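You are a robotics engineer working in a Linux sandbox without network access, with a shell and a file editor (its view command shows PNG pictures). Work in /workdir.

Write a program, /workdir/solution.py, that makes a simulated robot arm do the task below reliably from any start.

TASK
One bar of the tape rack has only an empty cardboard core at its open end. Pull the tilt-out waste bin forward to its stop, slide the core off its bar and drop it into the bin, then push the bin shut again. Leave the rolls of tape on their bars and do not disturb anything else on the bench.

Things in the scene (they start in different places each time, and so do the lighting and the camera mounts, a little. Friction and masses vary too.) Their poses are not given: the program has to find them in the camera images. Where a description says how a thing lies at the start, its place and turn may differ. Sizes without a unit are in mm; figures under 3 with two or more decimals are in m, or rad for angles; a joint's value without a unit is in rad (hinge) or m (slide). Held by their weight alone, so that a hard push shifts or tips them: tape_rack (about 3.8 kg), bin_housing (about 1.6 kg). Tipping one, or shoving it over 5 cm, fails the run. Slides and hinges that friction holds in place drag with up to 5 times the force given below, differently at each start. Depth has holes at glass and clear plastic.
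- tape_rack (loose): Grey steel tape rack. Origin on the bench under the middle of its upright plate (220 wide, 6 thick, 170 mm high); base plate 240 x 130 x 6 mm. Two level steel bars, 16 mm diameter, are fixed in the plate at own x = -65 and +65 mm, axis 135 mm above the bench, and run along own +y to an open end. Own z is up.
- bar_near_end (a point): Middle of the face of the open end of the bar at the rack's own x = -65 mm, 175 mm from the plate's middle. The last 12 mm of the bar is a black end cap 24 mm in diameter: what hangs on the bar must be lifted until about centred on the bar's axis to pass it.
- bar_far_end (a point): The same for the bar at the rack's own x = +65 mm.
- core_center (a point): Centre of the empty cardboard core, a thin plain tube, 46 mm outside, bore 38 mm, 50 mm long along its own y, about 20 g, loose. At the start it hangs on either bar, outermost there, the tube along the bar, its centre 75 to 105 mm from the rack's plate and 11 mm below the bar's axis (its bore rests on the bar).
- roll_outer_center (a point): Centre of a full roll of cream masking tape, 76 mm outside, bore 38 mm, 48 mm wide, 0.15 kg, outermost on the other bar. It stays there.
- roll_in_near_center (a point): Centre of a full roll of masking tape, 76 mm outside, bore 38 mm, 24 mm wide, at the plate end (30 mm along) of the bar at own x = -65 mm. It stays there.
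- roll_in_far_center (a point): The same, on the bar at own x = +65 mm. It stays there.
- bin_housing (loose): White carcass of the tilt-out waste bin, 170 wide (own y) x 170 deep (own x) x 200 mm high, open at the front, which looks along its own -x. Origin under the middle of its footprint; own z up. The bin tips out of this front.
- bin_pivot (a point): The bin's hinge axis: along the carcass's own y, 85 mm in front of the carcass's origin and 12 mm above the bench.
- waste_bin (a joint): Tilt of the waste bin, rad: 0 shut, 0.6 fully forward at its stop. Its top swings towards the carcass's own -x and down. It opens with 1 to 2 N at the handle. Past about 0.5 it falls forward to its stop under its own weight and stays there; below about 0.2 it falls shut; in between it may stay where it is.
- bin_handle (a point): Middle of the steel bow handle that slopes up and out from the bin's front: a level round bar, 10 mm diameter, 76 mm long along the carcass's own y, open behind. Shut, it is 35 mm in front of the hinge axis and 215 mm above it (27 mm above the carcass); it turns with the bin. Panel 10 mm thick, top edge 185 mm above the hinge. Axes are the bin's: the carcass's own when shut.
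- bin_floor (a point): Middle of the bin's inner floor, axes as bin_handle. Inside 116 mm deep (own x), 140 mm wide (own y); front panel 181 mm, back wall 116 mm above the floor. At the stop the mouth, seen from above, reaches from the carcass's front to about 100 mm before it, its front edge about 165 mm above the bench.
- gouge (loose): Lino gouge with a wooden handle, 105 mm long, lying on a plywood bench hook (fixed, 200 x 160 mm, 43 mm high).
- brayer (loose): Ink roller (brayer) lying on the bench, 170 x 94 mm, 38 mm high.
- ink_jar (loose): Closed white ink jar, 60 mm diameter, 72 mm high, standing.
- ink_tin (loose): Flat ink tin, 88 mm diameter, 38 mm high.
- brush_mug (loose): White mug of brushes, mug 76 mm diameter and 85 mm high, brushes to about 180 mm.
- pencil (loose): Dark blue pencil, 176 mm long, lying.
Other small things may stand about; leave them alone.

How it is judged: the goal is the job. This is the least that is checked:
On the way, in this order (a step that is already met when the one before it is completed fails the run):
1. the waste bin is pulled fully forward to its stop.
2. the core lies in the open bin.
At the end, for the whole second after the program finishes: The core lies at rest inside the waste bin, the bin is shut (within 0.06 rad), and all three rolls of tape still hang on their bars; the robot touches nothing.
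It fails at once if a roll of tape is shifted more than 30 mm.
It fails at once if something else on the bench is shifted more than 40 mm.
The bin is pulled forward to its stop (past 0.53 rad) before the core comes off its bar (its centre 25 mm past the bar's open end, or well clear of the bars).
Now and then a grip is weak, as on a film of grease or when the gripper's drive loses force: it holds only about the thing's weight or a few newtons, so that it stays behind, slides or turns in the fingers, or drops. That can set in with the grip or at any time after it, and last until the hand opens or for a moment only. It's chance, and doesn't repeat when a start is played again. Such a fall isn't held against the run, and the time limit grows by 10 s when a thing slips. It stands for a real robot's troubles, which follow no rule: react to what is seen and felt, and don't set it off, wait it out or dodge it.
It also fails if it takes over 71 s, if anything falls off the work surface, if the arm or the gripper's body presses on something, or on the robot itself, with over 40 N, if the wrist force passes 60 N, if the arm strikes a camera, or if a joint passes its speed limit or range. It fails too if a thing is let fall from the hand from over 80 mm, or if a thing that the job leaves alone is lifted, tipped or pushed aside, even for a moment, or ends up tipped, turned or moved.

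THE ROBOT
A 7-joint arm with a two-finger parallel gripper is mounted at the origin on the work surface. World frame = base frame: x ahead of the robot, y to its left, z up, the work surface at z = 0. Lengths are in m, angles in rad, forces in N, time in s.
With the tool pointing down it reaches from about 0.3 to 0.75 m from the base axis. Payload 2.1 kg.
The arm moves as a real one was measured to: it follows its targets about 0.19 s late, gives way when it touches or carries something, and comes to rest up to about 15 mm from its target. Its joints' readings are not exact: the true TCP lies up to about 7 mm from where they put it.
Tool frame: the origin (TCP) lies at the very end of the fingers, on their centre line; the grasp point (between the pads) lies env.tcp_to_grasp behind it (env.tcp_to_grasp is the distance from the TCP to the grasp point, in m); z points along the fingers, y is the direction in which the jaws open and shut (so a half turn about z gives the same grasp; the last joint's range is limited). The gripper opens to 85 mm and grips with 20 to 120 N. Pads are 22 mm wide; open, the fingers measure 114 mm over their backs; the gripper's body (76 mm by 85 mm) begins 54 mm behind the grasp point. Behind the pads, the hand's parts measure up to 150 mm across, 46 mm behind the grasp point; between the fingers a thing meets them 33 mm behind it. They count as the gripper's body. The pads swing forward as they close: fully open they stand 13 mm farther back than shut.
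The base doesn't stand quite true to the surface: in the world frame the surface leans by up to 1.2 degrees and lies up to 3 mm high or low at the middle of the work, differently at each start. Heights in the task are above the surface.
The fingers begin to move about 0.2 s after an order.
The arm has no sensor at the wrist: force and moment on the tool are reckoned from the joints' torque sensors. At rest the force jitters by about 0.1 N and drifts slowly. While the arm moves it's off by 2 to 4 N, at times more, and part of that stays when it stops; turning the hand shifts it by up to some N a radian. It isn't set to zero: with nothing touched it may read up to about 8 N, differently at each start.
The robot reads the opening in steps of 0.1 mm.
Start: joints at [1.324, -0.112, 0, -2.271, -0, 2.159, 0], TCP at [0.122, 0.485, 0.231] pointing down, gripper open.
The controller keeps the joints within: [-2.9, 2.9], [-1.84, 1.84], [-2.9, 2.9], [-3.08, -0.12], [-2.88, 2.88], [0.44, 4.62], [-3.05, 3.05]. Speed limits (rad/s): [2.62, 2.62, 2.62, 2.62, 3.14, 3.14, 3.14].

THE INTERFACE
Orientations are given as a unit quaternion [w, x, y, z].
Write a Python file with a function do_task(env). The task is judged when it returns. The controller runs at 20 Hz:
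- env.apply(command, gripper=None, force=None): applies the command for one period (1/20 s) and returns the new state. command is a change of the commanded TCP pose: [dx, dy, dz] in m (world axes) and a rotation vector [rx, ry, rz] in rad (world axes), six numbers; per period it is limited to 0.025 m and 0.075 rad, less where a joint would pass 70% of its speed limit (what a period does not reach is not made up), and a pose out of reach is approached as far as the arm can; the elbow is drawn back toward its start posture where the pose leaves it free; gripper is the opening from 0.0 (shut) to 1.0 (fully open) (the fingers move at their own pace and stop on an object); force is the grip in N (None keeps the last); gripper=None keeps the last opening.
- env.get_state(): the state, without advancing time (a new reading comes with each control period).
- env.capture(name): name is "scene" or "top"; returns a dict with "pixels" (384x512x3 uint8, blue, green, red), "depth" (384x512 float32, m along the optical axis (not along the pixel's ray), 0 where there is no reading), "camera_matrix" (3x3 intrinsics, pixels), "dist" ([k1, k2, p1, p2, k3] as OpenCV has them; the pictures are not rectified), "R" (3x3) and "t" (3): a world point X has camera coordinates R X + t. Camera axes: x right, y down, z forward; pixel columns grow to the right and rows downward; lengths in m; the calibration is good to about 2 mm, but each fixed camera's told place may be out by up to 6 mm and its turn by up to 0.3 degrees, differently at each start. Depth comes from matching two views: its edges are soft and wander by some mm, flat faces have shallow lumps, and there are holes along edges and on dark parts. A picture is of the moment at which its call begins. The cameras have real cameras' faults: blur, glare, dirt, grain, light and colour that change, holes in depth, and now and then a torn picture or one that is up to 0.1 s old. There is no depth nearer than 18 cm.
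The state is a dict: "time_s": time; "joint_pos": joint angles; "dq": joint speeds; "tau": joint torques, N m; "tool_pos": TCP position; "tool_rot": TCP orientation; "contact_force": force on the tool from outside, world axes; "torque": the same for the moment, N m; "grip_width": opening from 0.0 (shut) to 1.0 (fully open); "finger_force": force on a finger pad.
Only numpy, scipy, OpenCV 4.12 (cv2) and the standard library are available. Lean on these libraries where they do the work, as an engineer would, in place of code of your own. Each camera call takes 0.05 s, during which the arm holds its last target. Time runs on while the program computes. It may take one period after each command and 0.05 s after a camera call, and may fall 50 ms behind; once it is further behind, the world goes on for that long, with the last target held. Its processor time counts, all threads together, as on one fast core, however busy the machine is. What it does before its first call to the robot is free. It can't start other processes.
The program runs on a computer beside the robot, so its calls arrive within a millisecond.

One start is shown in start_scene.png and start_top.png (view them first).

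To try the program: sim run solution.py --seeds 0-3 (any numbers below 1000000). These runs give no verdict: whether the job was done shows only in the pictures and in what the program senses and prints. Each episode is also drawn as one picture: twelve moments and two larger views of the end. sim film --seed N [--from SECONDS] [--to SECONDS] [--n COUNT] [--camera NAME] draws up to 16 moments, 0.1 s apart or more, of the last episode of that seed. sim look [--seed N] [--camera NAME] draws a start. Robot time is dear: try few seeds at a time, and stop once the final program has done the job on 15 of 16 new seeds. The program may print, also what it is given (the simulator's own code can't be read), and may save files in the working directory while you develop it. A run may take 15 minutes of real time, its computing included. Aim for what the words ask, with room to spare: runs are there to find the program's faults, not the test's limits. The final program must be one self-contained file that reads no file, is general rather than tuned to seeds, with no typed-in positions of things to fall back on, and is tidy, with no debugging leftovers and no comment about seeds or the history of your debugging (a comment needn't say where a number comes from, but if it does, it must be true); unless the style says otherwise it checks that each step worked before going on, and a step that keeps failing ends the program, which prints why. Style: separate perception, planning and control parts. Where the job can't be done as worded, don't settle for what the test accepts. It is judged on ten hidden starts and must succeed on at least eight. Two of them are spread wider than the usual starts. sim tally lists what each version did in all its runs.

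View /workdir/start_scene.png

View /workdir/start_top.png

```bash
cd /workdir; ls -la; sim --help; sim run --help; sim look --help; sim film --help; nproc; python3 -c "import cv2,scipy,numpy;print(cv2.__version__,scipy.__version__,numpy.__version__)"; python3 -c "import matplotlib"
```

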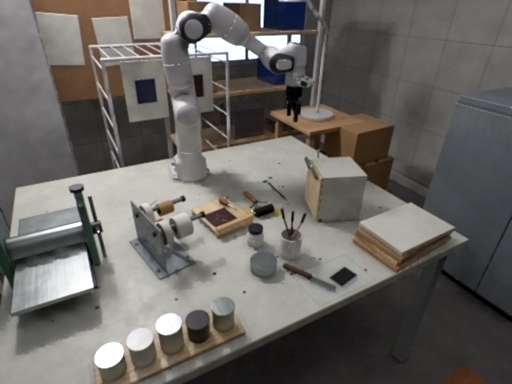

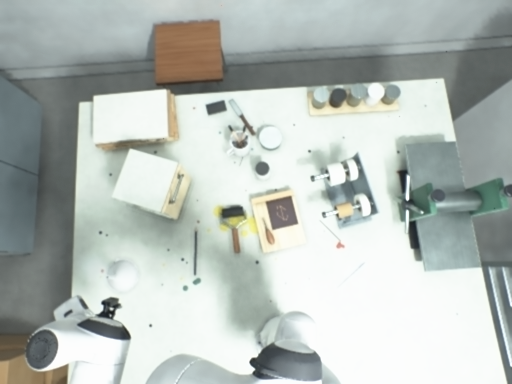

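```text
total 440
drwxr-xr-x  3 agent agent   4096 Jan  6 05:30 .
drwxr-xr-x 23 root  root    4096 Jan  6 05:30 ..
drwxr-xr-x  2 agent agent   4096 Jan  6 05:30 pics
-rw-r--r--  1 agent agent 245266 Jan  1  1970 start_scene.png
-rw-r--r--  1 agent agent 188703 Jan  1  1970 start_top.png
usage: sim [-h] {run,look,film,tally} ...

positional arguments:
  {run,look,film,tally}

options:
  -h, --help            show this help message and exit
usage: sim run [-h] [--seeds SEEDS] [--film] program

positional arguments:
  program

options:
  -h, --help     show this help message and exit
  --seeds SEEDS
  --film
usage: sim look [-h] [--seed SEED] [--camera CAMERA]

options:
  -h, --help       show this help message and exit
  --seed SEED
  --camera CAMERA
usage: sim film [-h] [--seed SEED] [--from START] [--to STOP] [--n N]
                [--camera CAMERA]

options:
  -h, --help       show this help message and exit
  --seed SEED
  --from START
  --to STOP
  --n N
  --camera CAMERA
4
4.12.0 1.16.1 2.3.5
Traceback (most recent call last):
  File "<string>", line 1, in <module>
    import matplotlib
ModuleNotFoundError: No module named 'matplotlib'
```

```bash
cd /workdir; mkdir -p data; cat > grab.py <<'E'
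import numpy as np, pickle, os, time
def do_task(env):
    s=env.get_state(); print(s, env.tcp_to_grasp, [a for a in dir(env) if not a.startswith('_')])
    d={'state':s,'top':[], 'scene':[]}
    for i in range(5):
        for n in ('top','scene'): d[n].append(env.capture(n))
    k=len(os.listdir('/workdir/data'))
    pickle.dump(d,open('/workdir/data/g%d.pkl'%k,'wb'))
    for n in ('top','scene'):
        c=d[n][0]; print(k,n,c['camera_matrix'],c['dist'],-c['R'].T@c['t'],c['R'])
E
time sim run grab.py --seeds 0-1; ls data pics
```

```text
seed 0: ran (1.8 s)
  peaks (forces smoothed over 0.04 s; joint_speed as a share of its limit): {'wrist_N': 0.05, 'joint_speed': 0.0}
  printed:
    {'time_s': 0.0, 'joint_pos': array([ 1.32397291e+00, -1.12751021e-01, -1.14968247e-03, -2.27015381e+00,
           -5.74441557e-08,  2.15930077e+00,  5.08350961e-05]), 'dq': array([-0.0022073 , -0.00030007, -0.00198041,  0.00013488,  0.00067604,
            0.00332281,  0.00066031]), 'tau': array([  0.69906534, -27.63440208,   0.61211027,  22.91358756,
             0.89598683,   2.07290537,  -0.11689725]), 'tool_pos': array([0.12280806, 0.48512259, 0.23219264]), 'tool_rot': array([-6.33914566e-04,  7.89139001e-01,  6.14213915e-01,  7.09110777e-04]), 'contact_force': array([ 1.48017676,  1.33107415, -2.13298103]), 'torque': array([ 0.17071019, -0.3479643 , -0.09980289]), 'finger_force': 0.0, 'grip_width': 1.0001405152224825} 0.0187 ['MotionError', 'apply', 'capture', 'get_state', 'tcp_to_grasp']
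    0 top [[340.928   0.    255.5  ]
     [  0.    340.928 191.5  ]
     [  0.      0.      1.   ]] [-0.05  0.06  0.    0.    0.  ] [0.25487964 0.04742809 1.28160256] [[ 0.02217496 -0.99972626 -0.00746108]
     [-0.97718631 -0.02009706 -0.21143091]
     [ 0.21122309  0.01197934 -0.97736447]]
    0 scene [[340.576   0.    255.5  ]
     [  0.    340.576 191.5  ]
     [  0.      0.      1.   ]] [-0.05  0.06  0.    0.    0.  ] [ 1.43759609 -0.46558895  0.76624613] [[ 0.47622974  0.8791812   0.01567353]
     [ 0.44353988 -0.22478689 -0.86760776]
     [-0.75926123  0.42013245 -0.49700212]]
seed 1: ran (1.8 s)
  peaks (forces smoothed over 0.04 s; joint_speed as a share of its limit): {'wrist_N': 0.04, 'joint_speed': 0.0}
  printed:
    {'time_s': 0.0, 'joint_pos': array([ 1.32400582e+00, -1.12705494e-01, -1.21292421e-03, -2.27017982e+00,
            9.20372426e-06,  2.15938920e+00, -1.37675215e-05]), 'dq': array([-1.82965728e-03,  4.37534711e-05,  2.32415473e-03,  1.59413779e-03,
            1.39474349e-03,  9.16783810e-04,  1.18567232e-03]), 'tau': array([ -0.03547079, -26.50726127,  -0.12846884,  23.71008963,
             0.63469637,   2.75656808,  -0.10492885]), 'tool_pos': array([0.12282248, 0.4851284 , 0.23216588]), 'tool_rot': array([-6.44897142e-04,  7.89129927e-01,  6.14225558e-01,  7.11272059e-04]), 'contact_force': array([-0.22001314, -2.34828877, -0.57913959]), 'torque': array([-0.09841356,  0.02051632, -0.0794679 ]), 'finger_force': 0.0, 'grip_width': 1.0001405152224825} 0.0187 ['MotionError', 'apply', 'capture', 'get_state', 'tcp_to_grasp']
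    1 top [[340.928   0.    255.5  ]
     [  0.    340.928 191.5  ]
     [  0.      0.      1.   ]] [-0.05  0.06  0.    0.    0.  ] [0.27470135 0.08375319 1.26464538] [[-0.11490103 -0.9933755   0.00169201]
     [-0.97270765  0.11216446 -0.20312303]
     [ 0.20158766 -0.02498487 -0.97915176]]
    1 scene [[340.576   0.    255.5  ]
     [  0.    340.576 191.5  ]
     [  0.      0.      1.   ]] [-0.05  0.06  0.    0.    0.  ] [ 1.4341135  -0.43543886  0.75529406] [[ 0.48607112  0.87354159 -0.02568969]
     [ 0.43891141 -0.26943527 -0.85718225]
     [-0.75570605  0.40537604 -0.51437207]]
2 run
data:
g0.pkl
g1.pkl

pics:

real	0m8.257s
user	0m0.029s
sys	0m0.013s
```

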